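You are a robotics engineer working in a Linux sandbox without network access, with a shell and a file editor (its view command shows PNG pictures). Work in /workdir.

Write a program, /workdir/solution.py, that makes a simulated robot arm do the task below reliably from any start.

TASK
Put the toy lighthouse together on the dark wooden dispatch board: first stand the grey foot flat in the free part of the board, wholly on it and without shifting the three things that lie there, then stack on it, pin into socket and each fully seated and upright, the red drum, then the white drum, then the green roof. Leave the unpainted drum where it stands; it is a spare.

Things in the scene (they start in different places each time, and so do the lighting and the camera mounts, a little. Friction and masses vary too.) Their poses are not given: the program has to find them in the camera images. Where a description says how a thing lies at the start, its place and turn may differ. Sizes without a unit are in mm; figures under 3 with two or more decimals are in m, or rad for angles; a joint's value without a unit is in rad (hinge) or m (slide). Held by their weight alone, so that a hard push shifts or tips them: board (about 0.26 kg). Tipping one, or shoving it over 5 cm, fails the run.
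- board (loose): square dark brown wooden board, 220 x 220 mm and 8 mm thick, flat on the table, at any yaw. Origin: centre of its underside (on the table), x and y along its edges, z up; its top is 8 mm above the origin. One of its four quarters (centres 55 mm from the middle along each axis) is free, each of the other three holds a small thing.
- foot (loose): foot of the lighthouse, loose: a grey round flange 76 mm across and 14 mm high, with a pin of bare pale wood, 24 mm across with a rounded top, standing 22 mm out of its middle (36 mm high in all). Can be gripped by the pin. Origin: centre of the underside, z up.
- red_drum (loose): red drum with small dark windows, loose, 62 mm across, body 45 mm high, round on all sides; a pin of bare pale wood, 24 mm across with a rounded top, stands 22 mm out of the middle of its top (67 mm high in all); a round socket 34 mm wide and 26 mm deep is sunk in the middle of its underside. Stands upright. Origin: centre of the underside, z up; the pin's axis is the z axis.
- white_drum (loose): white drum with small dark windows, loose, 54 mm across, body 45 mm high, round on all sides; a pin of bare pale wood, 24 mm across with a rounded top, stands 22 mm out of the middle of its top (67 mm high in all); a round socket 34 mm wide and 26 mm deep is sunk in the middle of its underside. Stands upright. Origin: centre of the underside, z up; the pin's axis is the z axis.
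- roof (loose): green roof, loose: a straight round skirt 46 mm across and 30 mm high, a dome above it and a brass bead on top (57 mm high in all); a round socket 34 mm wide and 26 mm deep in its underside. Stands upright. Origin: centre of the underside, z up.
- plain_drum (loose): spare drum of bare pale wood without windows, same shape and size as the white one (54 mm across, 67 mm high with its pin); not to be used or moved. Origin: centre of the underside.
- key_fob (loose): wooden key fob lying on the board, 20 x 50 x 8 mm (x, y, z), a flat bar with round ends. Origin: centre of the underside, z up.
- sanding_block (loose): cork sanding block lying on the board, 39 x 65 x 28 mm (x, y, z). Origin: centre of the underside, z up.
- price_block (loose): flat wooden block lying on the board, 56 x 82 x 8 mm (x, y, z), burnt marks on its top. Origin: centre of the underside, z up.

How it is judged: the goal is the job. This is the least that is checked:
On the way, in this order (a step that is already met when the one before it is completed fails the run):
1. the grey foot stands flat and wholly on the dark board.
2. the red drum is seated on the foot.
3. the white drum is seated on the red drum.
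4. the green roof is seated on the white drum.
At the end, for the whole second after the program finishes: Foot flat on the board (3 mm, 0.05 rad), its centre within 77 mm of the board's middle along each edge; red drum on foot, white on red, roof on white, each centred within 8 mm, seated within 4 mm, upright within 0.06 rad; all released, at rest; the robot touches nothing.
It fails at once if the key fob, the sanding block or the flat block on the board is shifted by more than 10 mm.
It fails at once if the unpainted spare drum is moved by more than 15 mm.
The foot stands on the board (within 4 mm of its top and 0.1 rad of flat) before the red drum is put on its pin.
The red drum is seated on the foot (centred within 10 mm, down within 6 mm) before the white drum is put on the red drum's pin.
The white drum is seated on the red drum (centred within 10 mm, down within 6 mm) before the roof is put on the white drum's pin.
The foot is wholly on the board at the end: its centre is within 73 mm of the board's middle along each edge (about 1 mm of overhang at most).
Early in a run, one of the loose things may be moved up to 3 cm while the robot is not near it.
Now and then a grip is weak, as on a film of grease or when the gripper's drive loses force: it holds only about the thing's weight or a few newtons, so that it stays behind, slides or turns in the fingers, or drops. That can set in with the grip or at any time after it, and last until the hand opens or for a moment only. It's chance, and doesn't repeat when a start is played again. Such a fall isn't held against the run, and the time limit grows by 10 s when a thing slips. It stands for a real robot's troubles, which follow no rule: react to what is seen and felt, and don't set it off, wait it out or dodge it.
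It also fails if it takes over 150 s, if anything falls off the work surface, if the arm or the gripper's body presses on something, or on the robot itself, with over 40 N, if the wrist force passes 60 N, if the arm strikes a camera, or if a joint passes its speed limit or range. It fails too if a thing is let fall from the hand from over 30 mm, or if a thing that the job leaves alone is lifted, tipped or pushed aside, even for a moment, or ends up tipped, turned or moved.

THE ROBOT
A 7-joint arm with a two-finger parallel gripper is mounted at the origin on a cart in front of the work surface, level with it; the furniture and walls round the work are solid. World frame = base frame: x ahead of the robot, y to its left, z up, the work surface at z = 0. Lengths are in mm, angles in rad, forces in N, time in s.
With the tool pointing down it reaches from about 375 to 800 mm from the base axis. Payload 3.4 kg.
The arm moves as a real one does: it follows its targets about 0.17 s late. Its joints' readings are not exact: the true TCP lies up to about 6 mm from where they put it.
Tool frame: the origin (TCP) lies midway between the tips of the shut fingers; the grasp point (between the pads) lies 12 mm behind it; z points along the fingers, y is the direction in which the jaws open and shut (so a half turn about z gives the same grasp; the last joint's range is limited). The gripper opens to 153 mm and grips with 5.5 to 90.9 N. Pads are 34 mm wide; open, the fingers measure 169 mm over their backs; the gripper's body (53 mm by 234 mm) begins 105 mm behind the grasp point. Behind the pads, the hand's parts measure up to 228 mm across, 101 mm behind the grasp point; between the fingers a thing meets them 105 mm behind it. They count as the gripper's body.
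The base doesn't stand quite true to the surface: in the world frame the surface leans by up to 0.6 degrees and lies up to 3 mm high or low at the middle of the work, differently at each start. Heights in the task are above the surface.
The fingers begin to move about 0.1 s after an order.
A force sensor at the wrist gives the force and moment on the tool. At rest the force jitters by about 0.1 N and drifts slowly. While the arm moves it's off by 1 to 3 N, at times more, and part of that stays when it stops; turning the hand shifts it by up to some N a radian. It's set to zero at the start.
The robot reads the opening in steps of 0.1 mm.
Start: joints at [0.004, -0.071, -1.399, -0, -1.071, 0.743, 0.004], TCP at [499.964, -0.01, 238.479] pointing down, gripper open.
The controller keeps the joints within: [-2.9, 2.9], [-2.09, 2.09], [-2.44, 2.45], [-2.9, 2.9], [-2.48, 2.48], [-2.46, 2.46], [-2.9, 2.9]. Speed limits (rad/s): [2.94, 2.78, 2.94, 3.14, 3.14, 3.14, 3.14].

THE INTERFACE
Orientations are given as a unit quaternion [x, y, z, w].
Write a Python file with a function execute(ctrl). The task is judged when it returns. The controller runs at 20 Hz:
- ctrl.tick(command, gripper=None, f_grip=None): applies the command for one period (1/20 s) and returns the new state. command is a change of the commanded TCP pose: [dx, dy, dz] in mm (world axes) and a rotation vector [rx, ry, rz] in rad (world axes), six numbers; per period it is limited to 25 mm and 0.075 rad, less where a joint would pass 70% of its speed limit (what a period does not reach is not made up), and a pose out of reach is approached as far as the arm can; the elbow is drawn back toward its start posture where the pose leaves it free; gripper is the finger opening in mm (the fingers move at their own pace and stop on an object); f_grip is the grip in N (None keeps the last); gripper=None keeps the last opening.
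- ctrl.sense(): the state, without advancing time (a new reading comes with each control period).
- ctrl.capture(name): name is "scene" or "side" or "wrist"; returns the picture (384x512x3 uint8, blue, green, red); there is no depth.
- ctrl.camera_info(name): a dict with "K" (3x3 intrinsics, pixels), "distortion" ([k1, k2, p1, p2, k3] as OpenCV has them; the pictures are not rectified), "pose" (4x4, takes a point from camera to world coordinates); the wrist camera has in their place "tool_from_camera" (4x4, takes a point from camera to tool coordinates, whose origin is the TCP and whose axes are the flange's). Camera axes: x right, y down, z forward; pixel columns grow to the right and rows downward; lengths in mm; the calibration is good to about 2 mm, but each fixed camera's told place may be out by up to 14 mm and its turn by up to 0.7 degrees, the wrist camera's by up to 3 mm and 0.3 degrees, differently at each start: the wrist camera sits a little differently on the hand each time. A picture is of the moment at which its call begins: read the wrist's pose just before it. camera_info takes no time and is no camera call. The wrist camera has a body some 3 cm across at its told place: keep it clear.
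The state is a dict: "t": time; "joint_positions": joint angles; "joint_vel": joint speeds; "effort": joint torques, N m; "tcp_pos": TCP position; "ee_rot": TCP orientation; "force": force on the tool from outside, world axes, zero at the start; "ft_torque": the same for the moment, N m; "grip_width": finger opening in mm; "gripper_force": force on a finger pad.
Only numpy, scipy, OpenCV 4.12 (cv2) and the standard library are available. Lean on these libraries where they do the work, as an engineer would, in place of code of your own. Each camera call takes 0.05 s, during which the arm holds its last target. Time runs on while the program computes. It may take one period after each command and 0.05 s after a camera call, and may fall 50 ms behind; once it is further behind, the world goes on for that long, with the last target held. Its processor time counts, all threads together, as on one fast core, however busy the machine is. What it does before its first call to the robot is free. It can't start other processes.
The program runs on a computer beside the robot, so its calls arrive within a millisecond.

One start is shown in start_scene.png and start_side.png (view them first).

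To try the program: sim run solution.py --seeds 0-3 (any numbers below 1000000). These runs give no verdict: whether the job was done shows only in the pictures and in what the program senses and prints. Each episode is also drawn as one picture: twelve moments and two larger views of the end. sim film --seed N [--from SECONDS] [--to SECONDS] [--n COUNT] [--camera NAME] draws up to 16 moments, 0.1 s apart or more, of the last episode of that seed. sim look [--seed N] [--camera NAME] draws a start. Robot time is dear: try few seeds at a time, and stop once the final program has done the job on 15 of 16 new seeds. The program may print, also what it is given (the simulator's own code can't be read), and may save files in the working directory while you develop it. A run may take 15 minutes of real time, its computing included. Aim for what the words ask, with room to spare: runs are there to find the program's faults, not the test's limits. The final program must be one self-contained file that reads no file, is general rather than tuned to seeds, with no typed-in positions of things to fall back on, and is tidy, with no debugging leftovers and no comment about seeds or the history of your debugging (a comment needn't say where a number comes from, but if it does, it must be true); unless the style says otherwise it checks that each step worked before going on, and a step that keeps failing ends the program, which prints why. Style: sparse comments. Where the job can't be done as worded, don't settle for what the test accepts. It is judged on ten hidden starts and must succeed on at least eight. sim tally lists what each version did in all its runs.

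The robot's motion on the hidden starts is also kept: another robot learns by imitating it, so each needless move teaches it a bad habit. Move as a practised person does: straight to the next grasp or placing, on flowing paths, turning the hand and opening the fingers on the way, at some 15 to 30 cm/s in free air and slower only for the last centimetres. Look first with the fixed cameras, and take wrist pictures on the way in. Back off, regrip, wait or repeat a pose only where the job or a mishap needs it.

View /workdir/start_scene.png

View /workdir/start_side.png

```bash
cd /workdir; ls -la; sim --help; sim run --help; sim film --help; sim look --help; nproc; python3 -V
```

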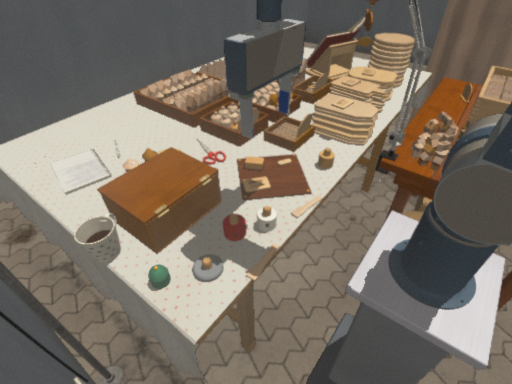

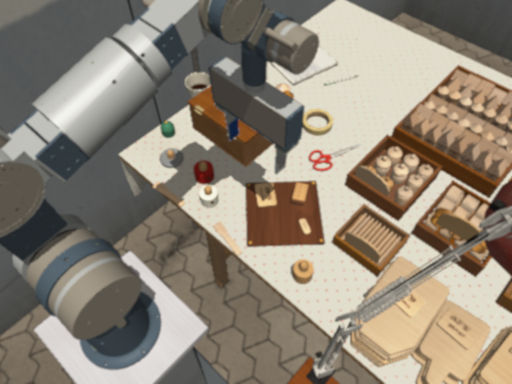

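```text
total 600
drwxr-xr-x  3 agent agent   4096 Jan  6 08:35 .
drwxr-xr-x 23 root  root    4096 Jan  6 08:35 ..
drwxr-xr-x  2 agent agent   4096 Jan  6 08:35 pics
-rw-r--r--  1 agent agent 311848 Jan  1  1970 start_scene.png
-rw-r--r--  1 agent agent 284867 Jan  1  1970 start_side.png
usage: sim [-h] {run,look,film,tally} ...

positional arguments:
  {run,look,film,tally}

options:
  -h, --help            show this help message and exit
usage: sim run [-h] [--seeds SEEDS] [--film] program

positional arguments:
  program

options:
  -h, --help     show this help message and exit
  --seeds SEEDS
  --film
usage: sim film [-h] [--seed SEED] [--from START] [--to STOP] [--n N]
                [--camera CAMERA]

options:
  -h, --help       show this help message and exit
  --seed SEED
  --from START
  --to STOP
  --n N
  --camera CAMERA
usage: sim look [-h] [--seed SEED] [--camera CAMERA]

options:
  -h, --help       show this help message and exit
  --seed SEED
  --camera CAMERA
4
Python 3.13.15
```

```bash
cd /workdir; for s in 0 1 2; do sim look --seed $s; done; sim look --seed 0 --camera wrist; ls -la pics; sim tally
```

```text
picture: /workdir/pics/look_1.png
picture: /workdir/pics/look_2.png
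picture: /workdir/pics/look_3.png
picture: /workdir/pics/look_4.png
total 1184
drwxr-xr-x 2 agent agent   4096 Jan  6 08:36 .
drwxr-xr-x 3 agent agent   4096 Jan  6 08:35 ..
-rw-r--r-- 1 agent agent 306416 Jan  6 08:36 look_1.png
-rw-r--r-- 1 agent agent 314172 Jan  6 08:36 look_2.png
-rw-r--r-- 1 agent agent 318785 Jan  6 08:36 look_3.png
-rw-r--r-- 1 agent agent 260578 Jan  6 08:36 look_4.png
no runs yet
```

View /workdir/pics/look_1.png

View /workdir/pics/look_2.png

View /workdir/pics/look_3.png

View /workdir/pics/look_4.png

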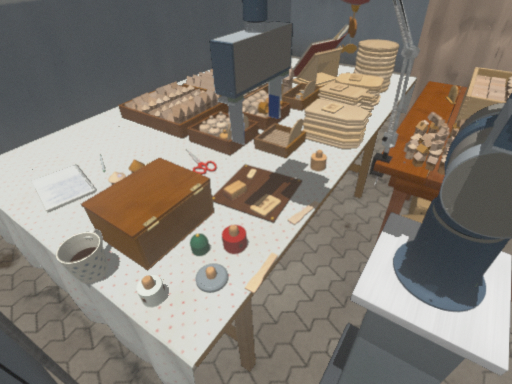

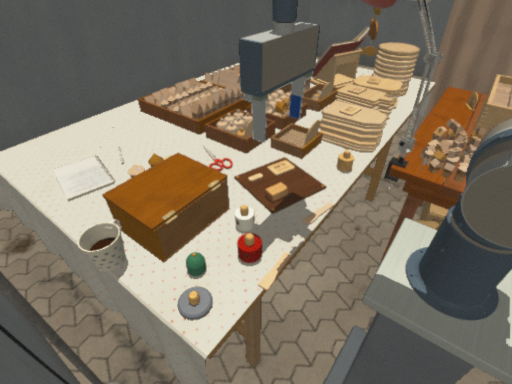

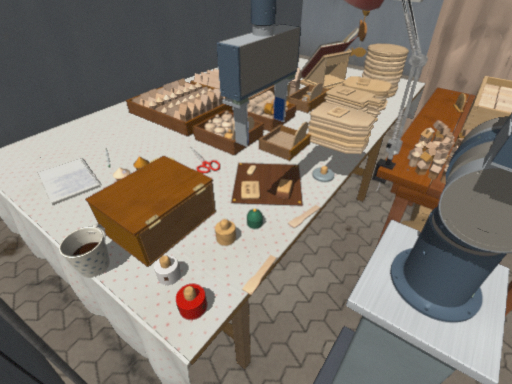

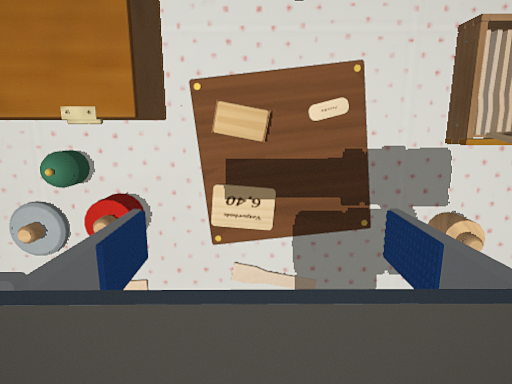

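```bash
cd /workdir; mkdir -p data dev; cat > dev/grab.py <<'E'
import numpy as np, cv2, pickle, os, time
def execute(ctrl):
    s=ctrl.sense()
    d={'state':s}
    for n in ('scene','side','wrist'):
        d[n]=(ctrl.capture(n),ctrl.camera_info(n))
    k=len([f for f in os.listdir('/workdir/data') if f.startswith('g')])
    np.set_printoptions(precision=3,suppress=True)
    pickle.dump(d,open('/workdir/data/g%d_%d.pkl'%(time.time()*1000,os.getpid()),'wb'))
    print(s)
    for n in ('scene','side','wrist'): print(n,d[n][1])
E
sim run dev/grab.py --seeds 0-1; ls data pics
```

```text
seed 0: ran (1.45 s)
  peaks (forces smoothed over 0.04 s; joint_speed as a share of its limit): {'wrist_N': 0.01, 'joint_speed': 0.0}
  printed:
    {'t': 0.0, 'joint_positions': array([ 0.004, -0.07 , -1.4  ,  0.   , -1.071,  0.743,  0.004]), 'joint_vel': array([-0.003, -0.001, -0.003, -0.   ,  0.002,  0.005,  0.   ]), 'effort': array([ -0.213, -37.047,  41.283,  -1.809,   3.324,  -0.021,   0.005]), 'tcp_pos': array([499.541,   0.028, 237.829]), 'ee_rot': array([-0.   ,  1.   ,  0.   , -0.001]), 'force': array([0., 0., 0.]), 'ft_torque': array([-0.002, -0.001, -0.002]), 'gripper_force': 0.0, 'grip_width': 152.894}
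    scene {'K': array([[298.367,   0.   , 259.04 ],
           [  0.   , 298.367, 195.011],
           [  0.   ,   0.   ,   1.   ]]), 'distortion': array([-0.026,  0.   ,  0.   ,  0.   ,  0.   ]), 'pose': array([[ -0.834,  -0.34 ,   0.434, 100.048],
           [ -0.551,   0.547,  -0.631, 567.29 ],
           [ -0.023,  -0.765,  -0.643, 601.706],
           [  0.   ,   0.   ,   0.   ,   1.   ]])}
    side {'K': array([[448.029,   0.   , 253.896],
           [  0.   , 448.029, 186.601],
           [  0.   ,   0.   ,   1.   ]]), 'distortion': array([0.046, 0.   , 0.   , 0.   , 0.   ]), 'pose': array([[   0.684,   -0.61 ,    0.4  ,  -34.493],
           [  -0.729,   -0.552,    0.404, -503.953],
           [  -0.025,   -0.568,   -0.823, 1115.956],
           [   0.   ,    0.   ,    0.   ,    1.   ]])}
    wrist {'K': array([[334.19 ,   0.   , 255.035],
           [  0.   , 334.19 , 195.062],
           [  0.   ,   0.   ,   1.   ]]), 'distortion': array([0.007, 0.   , 0.   , 0.   , 0.   ]), 'tool_from_camera': array([[  -0.   ,    0.977,    0.211,  -67.67 ],
           [  -1.   ,   -0.   ,    0.   ,    7.146],
           [   0.   ,   -0.211,    0.977, -207.684],
           [   0.   ,    0.   ,    0.   ,    1.   ]])}
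seed 1: ran (1.45 s)
  peaks (forces smoothed over 0.04 s; joint_speed as a share of its limit): {'wrist_N': 0.01, 'joint_speed': 0.0}
  printed:
    {'t': 0.0, 'joint_positions': array([ 0.004, -0.07 , -1.4  ,  0.   , -1.071,  0.743,  0.004]), 'joint_vel': array([-0.003, -0.   ,  0.005,  0.002,  0.001,  0.003,  0.001]), 'effort': array([ -0.06 , -36.546,  41.266,  -1.367,   3.384,  -0.052,   0.005]), 'tcp_pos': array([499.531,   0.025, 237.824]), 'ee_rot': array([-0.   ,  1.   ,  0.   , -0.001]), 'force': array([0., 0., 0.]), 'ft_torque': array([ 0.002, -0.005,  0.002]), 'gripper_force': 0.0, 'grip_width': 152.894}
    scene {'K': array([[298.367,   0.   , 259.04 ],
           [  0.   , 298.367, 195.011],
           [  0.   ,   0.   ,   1.   ]]), 'distortion': array([-0.026,  0.   ,  0.   ,  0.   ,  0.   ]), 'pose': array([[ -0.8  ,  -0.386,   0.46 , 124.48 ],
           [ -0.601,   0.514,  -0.613, 591.676],
           [ -0.   ,  -0.766,  -0.642, 593.729],
           [  0.   ,   0.   ,   0.   ,   1.   ]])}
    side {'K': array([[448.029,   0.   , 253.896],
           [  0.   , 448.029, 186.601],
           [  0.   ,   0.   ,   1.   ]]), 'distortion': array([0.046, 0.   , 0.   , 0.   , 0.   ]), 'pose': array([[   0.692,   -0.615,    0.379,   -7.415],
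           [  -0.722,   -0.58 ,    0.377, -492.947],
           [  -0.012,   -0.534,   -0.845, 1144.773],
           [   0.   ,    0.   ,    0.   ,    1.   ]])}
    wrist {'K': array([[334.19 ,   0.   , 255.035],
           [  0.   , 334.19 , 195.062],
           [  0.   ,   0.   ,   1.   ]]), 'distortion': array([0.007, 0.   , 0.   , 0.   , 0.   ]), 'tool_from_camera': array([[  -0.   ,    0.977,    0.211,  -67.67 ],
           [  -1.   ,   -0.   ,    0.   ,    7.145],
           [   0.   ,   -0.211,    0.977, -207.689],
           [   0.   ,    0.   ,    0.   ,    1.   ]])}
2 run
data:
g1799224621631_930.pkl
g1799224621661_931.pkl

pics:
look_1.png
look_2.png
look_3.png
look_4.png
```

```bash
cd /workdir; rm data/*; sed -i '/print/d' dev/grab.py; sim run dev/grab.py --seeds 0-15 | grep -v peaks | tail -3; ls data; cat > dev/mont.py <<'E'
import pickle,glob,cv2,numpy as np
fs=sorted(glob.glob('data/g*.pkl'))
D=[pickle.load(open(f,'rb')) for f in fs]
for n in ('scene','side','wrist'):
    ims=[d[n][0].copy() for d in D]
    for i,im in enumerate(ims): cv2.putText(im,str(i),(5,20),0,0.7,(0,255,255),2)
    cv2.imwrite(f'pics/m_{n}.png',np.vstack([np.hstack(ims[i*4:i*4+4]) for i in range(4)]))
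E
python3 dev/mont.py
```

```text
seed 14: ran (1.45 s)
seed 15: ran (1.45 s)
16 run
g1799224634270_975.pkl
g1799224634295_972.pkl
g1799224635338_976.pkl
g1799224636949_973.pkl
g1799224639457_992.pkl
g1799224639784_989.pkl
g1799224639888_1000.pkl
g1799224642273_1013.pkl
g1799224644399_1026.pkl
g1799224644777_1029.pkl
g1799224645023_1032.pkl
g1799224647012_1045.pkl
g1799224649011_1053.pkl
g1799224649664_1061.pkl
g1799224649890_1064.pkl
g1799224651488_1077.pkl
```

View /workdir/pics/m_scene.png

View /workdir/pics/m_side.png

View /workdir/pics/m_wrist.png

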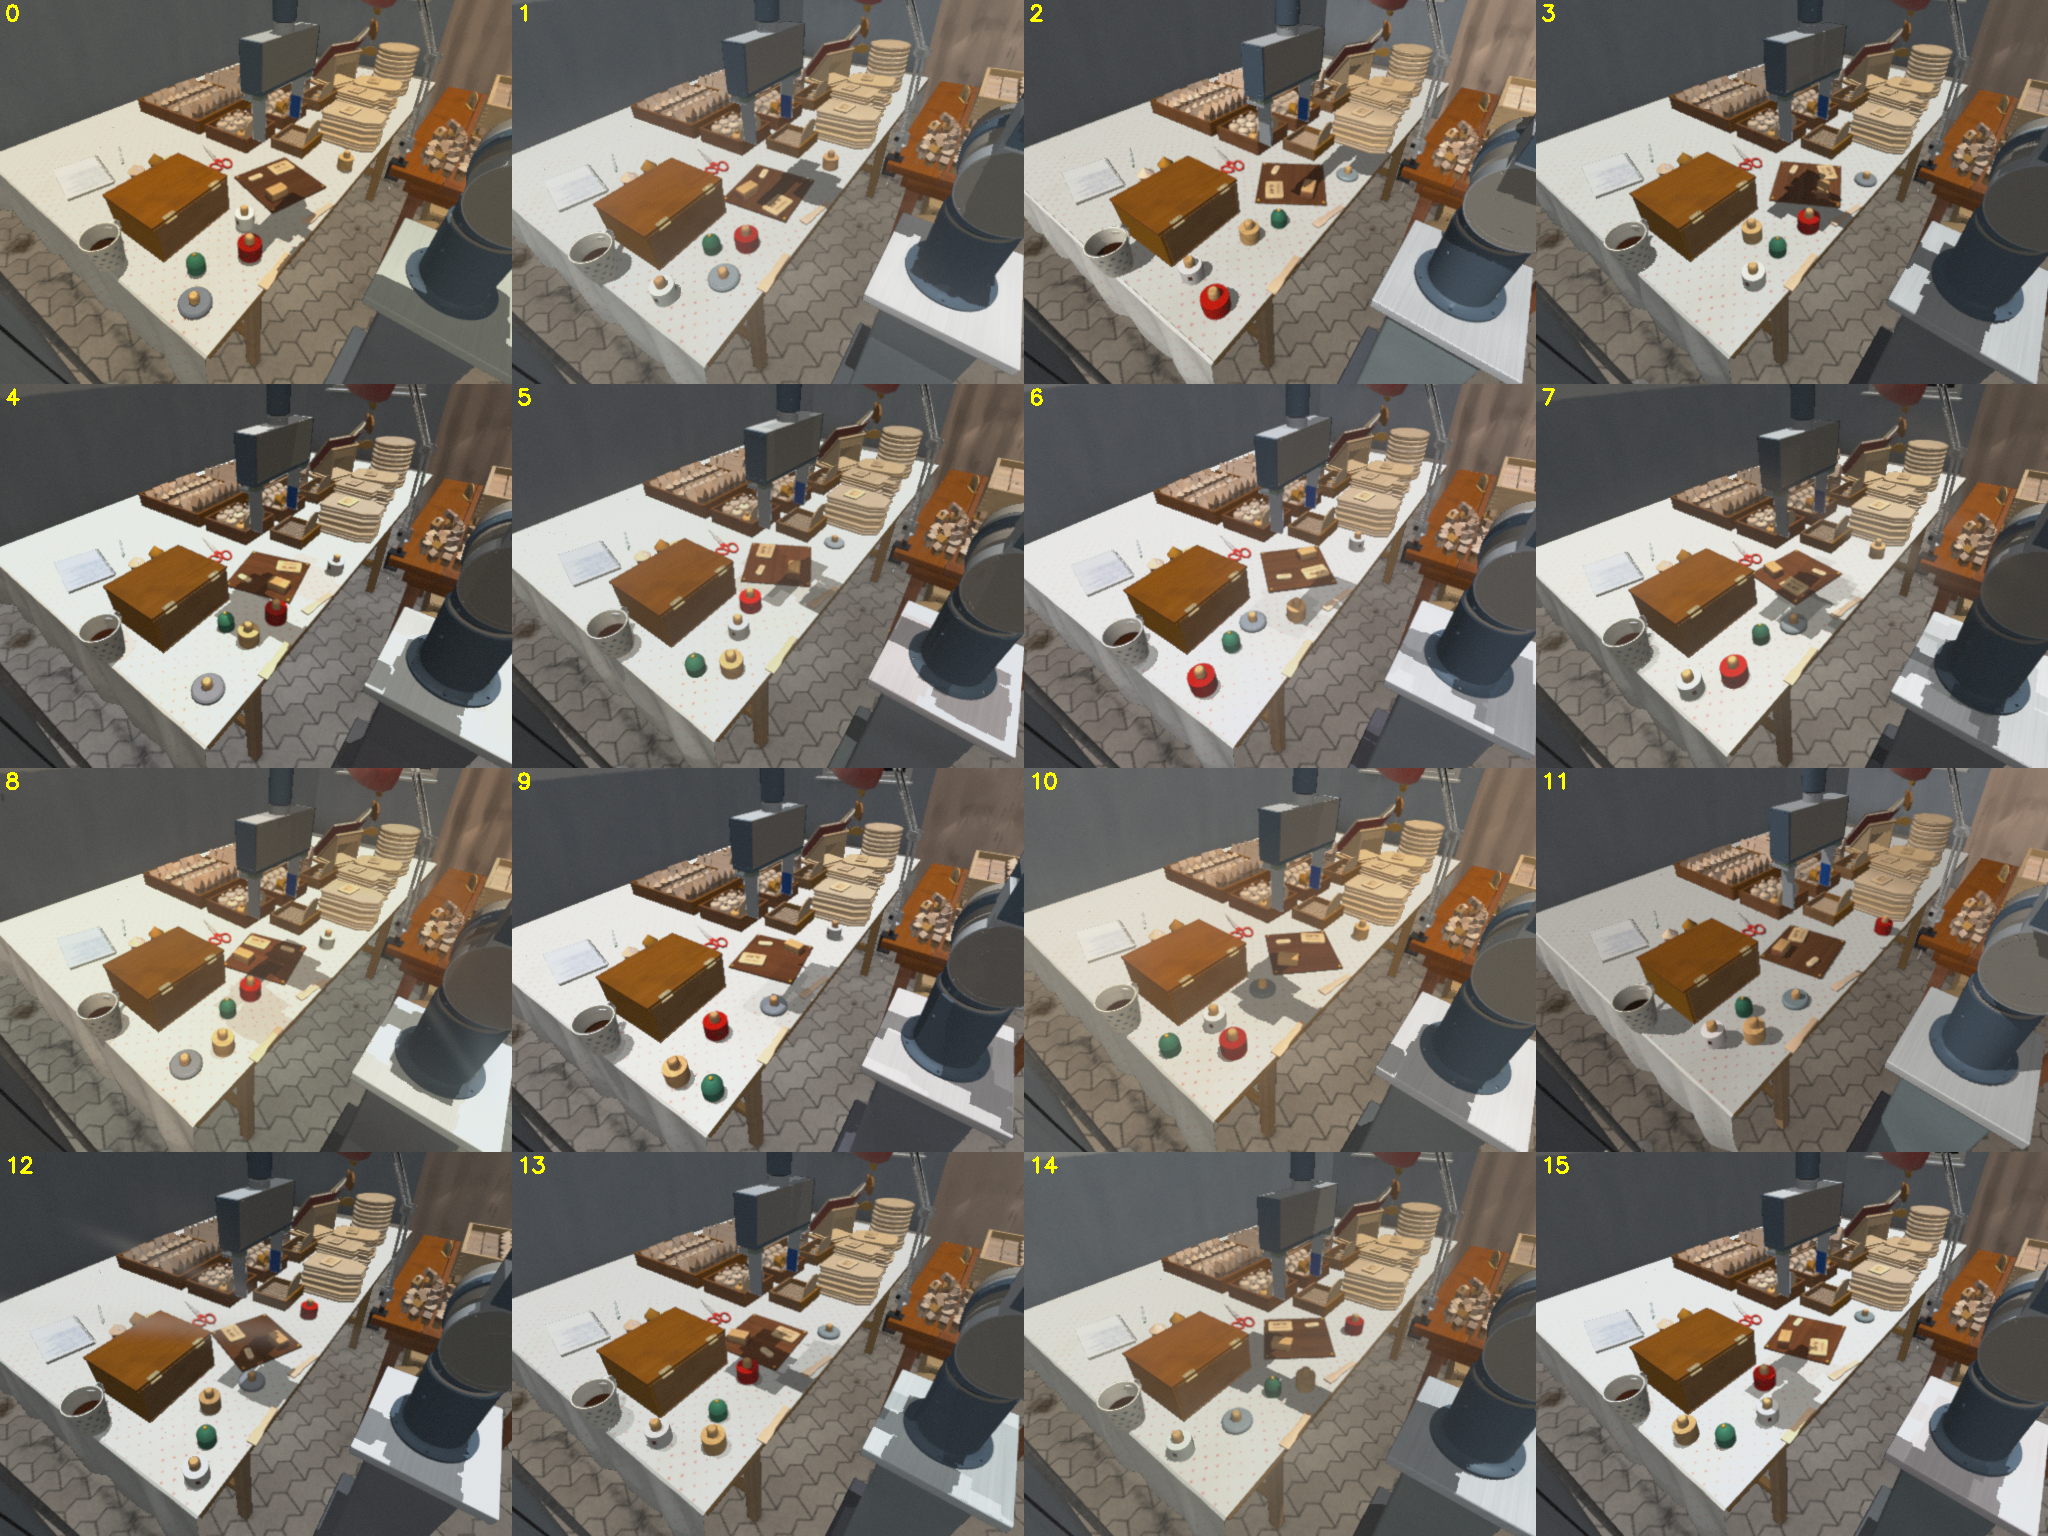

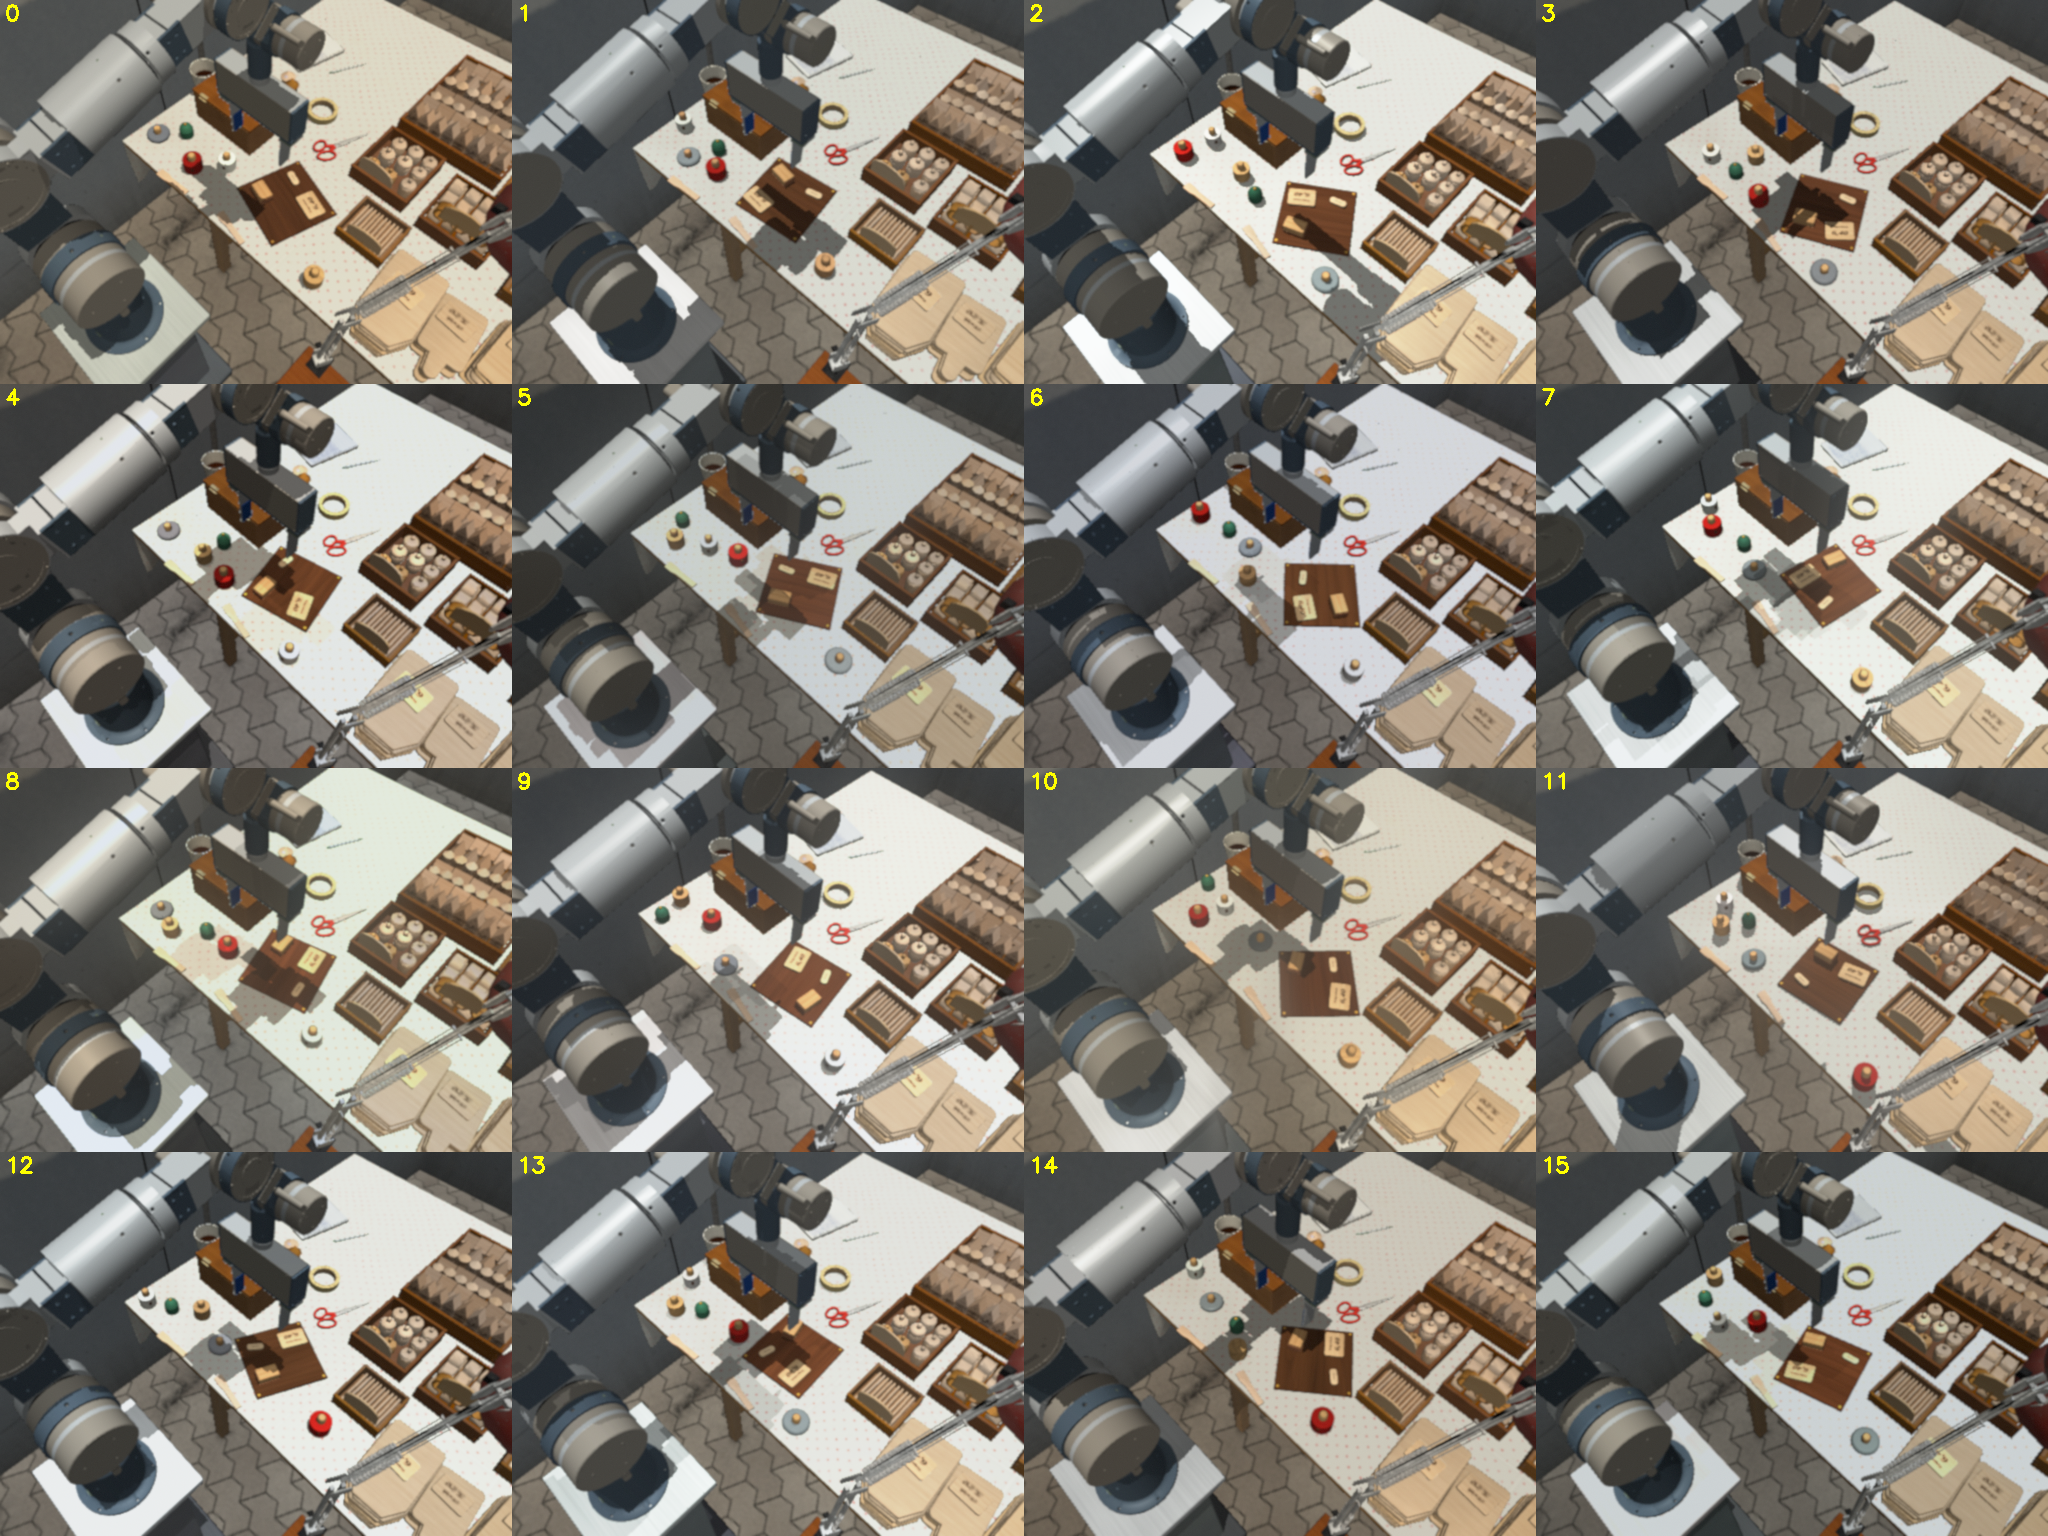

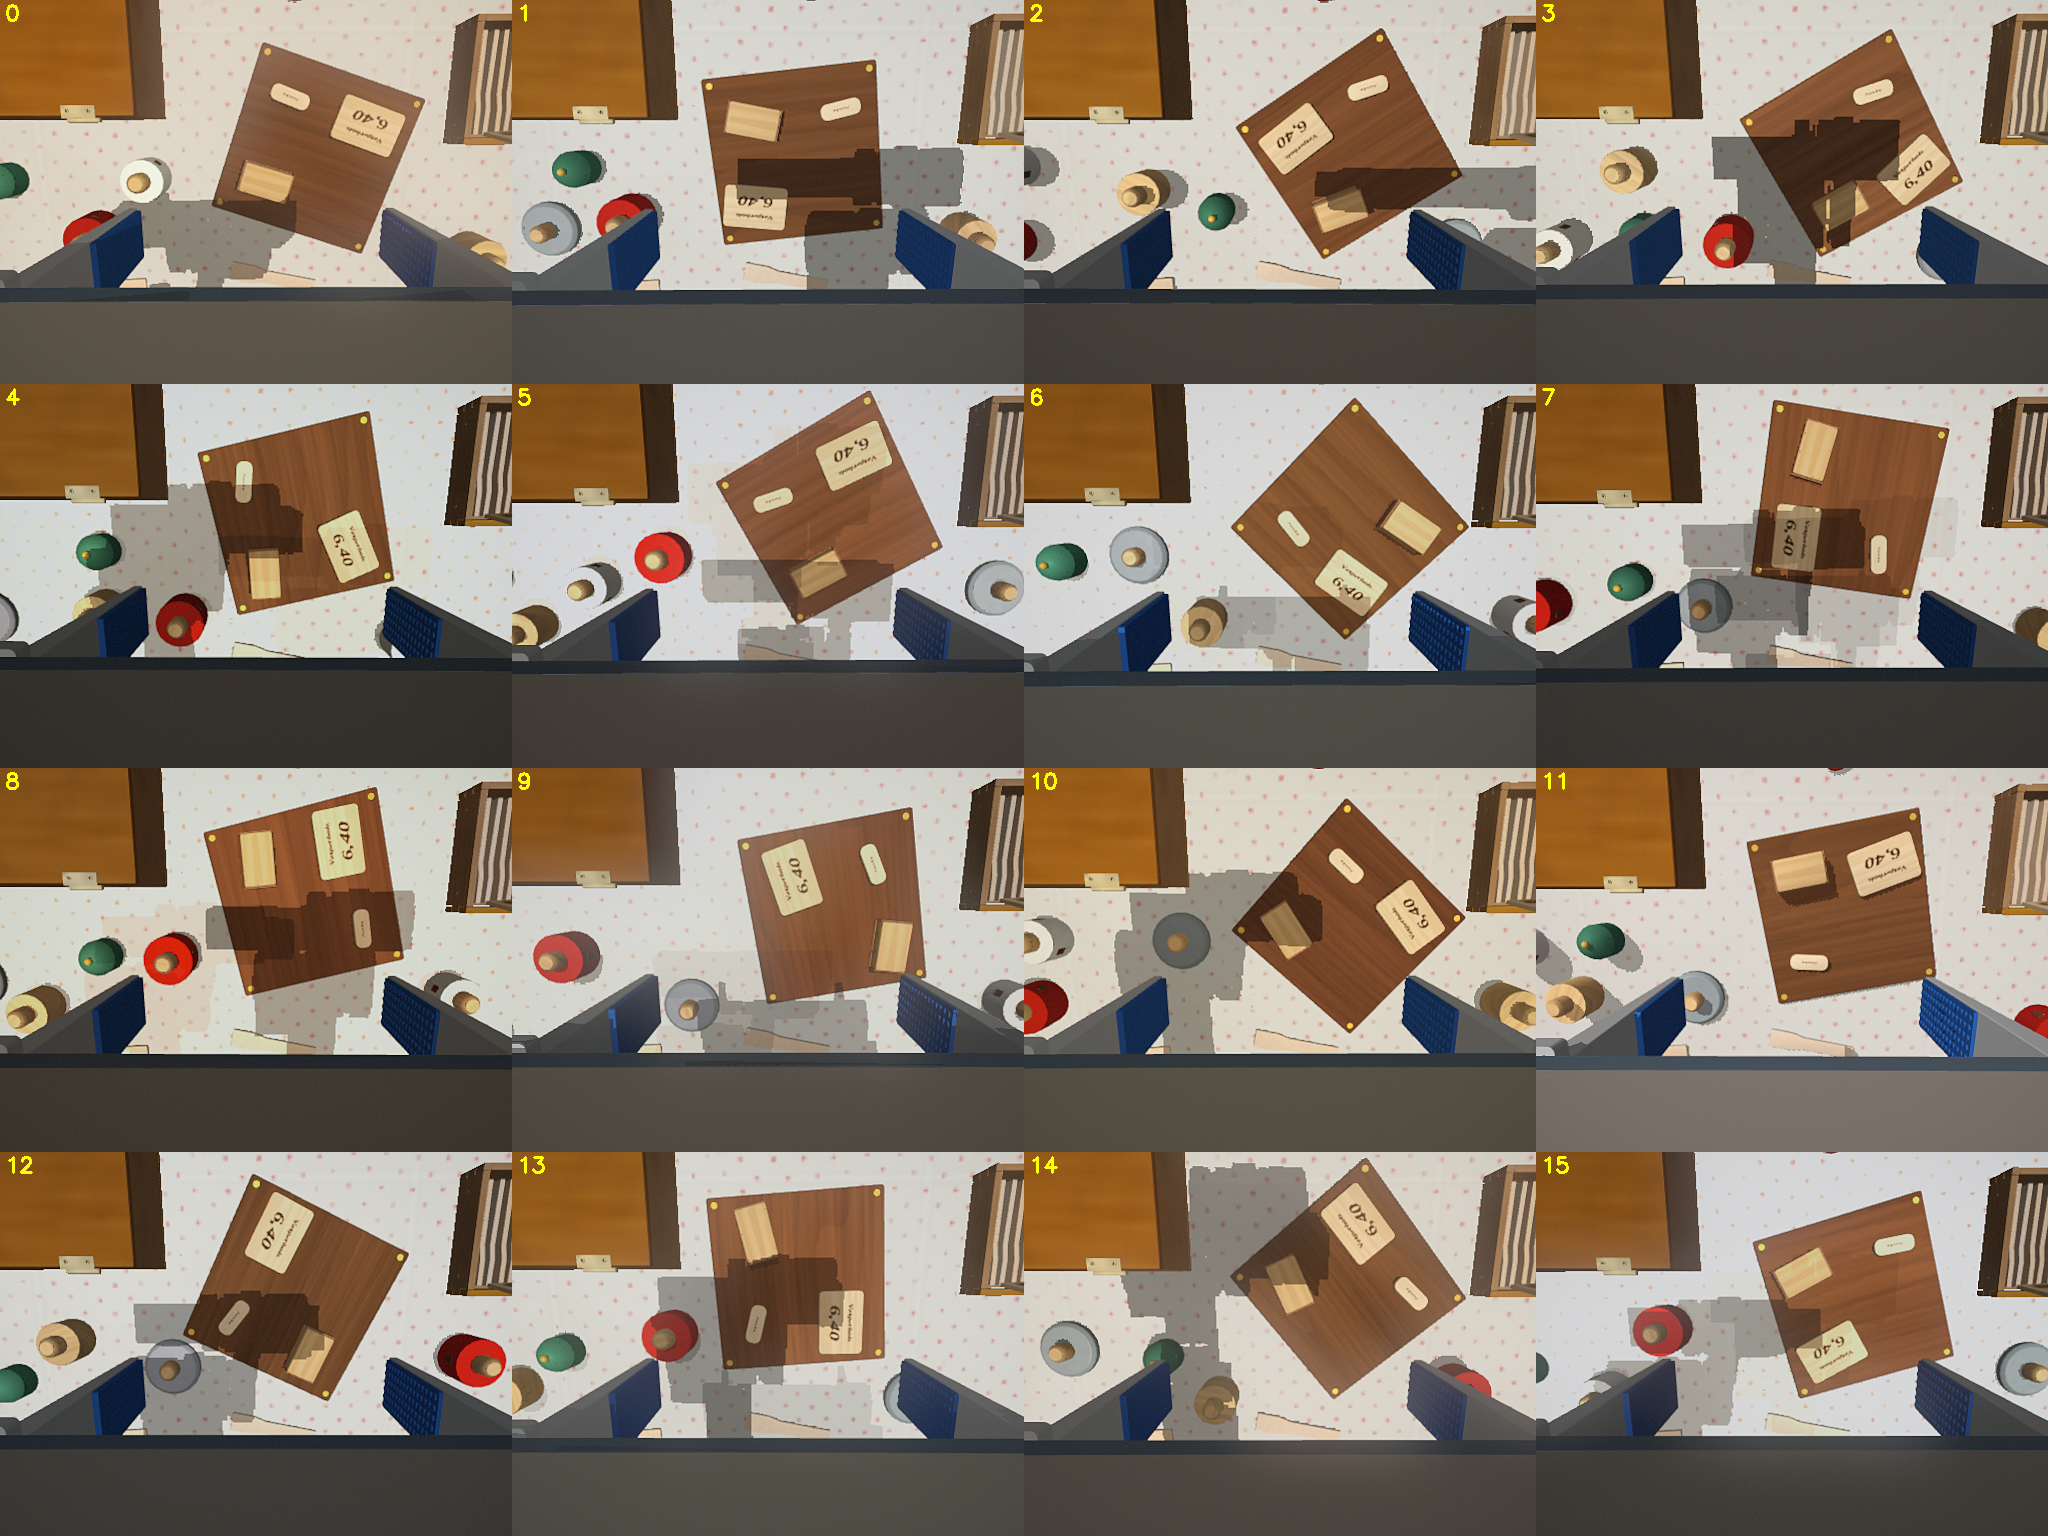

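```bash
cd /workdir; cat > dev/ortho.py <<'E'
import pickle,glob,cv2,numpy as np
from scipy.spatial.transform import Rotation as R
fs=sorted(glob.glob('data/g*.pkl'))
D=[pickle.load(open(f,'rb')) for f in fs]
def pose(d,n):
    i=d[n][1]
    if n!='wrist': return i['pose']
    T=np.eye(4);T[:3,:3]=R.from_quat(d['state']['ee_rot']).as_matrix();T[:3,3]=d['state']['tcp_pos']
    return T@i['tool_from_camera']
def proj(d,n,P):
    i=d[n][1];T=pose(d,n);c=(P-T[:3,3])@T[:3,:3];u=c[...,:2]/c[...,2:];u=u*(1+i['distortion'][0]*(u**2).sum(-1,keepdims=True))
    return u*i['K'][0,0]+i['K'][:2,2]
def ray(d,n,px):
    i=d[n][1];T=pose(d,n);u=cv2.undistortPoints(np.array([[px]],float),i['K'],i['distortion'])[0,0]
    return T[:3,3],T[:3,:3]@np.r_[u,1]
if __name__=='__main__':
  X,Y=np.meshgrid(np.arange(850,250,-1.),np.arange(650,-550,-1.),indexing='ij')
  out=[]
  for n in ('scene','side','wrist'):
    p=proj(D[1],n,np.stack([X,Y,0*X],-1)).astype('f4')
    im=cv2.remap(D[1][n][0],p[...,0],p[...,1],cv2.INTER_CUBIC)
    for x in range(300,850,100): cv2.line(im,(0,850-x),(1200,850-x),(255,255,0));cv2.putText(im,str(x),(0,850-x),0,.5,(0,0,255))
    for y in range(-500,650,100): cv2.line(im,(650-y,0),(650-y,600),(255,255,0));cv2.putText(im,str(y),(650-y,15),0,.5,(0,0,255))
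    out.append(im)
  cv2.imwrite('pics/o.png',np.vstack(out))
  cv2.imwrite('pics/z.png',np.vstack([cv2.resize(D[1]['scene'][0][60:330,40:440],None,fx=3.5,fy=3.5,interpolation=cv2.INTER_CUBIC),cv2.resize(D[1]['side'][0][50:384,100:500],None,fx=3.5,fy=3.5,interpolation=cv2.INTER_CUBIC)]))
E
python3 dev/ortho.py
```

View /workdir/pics/o.png

View /workdir/pics/z.png

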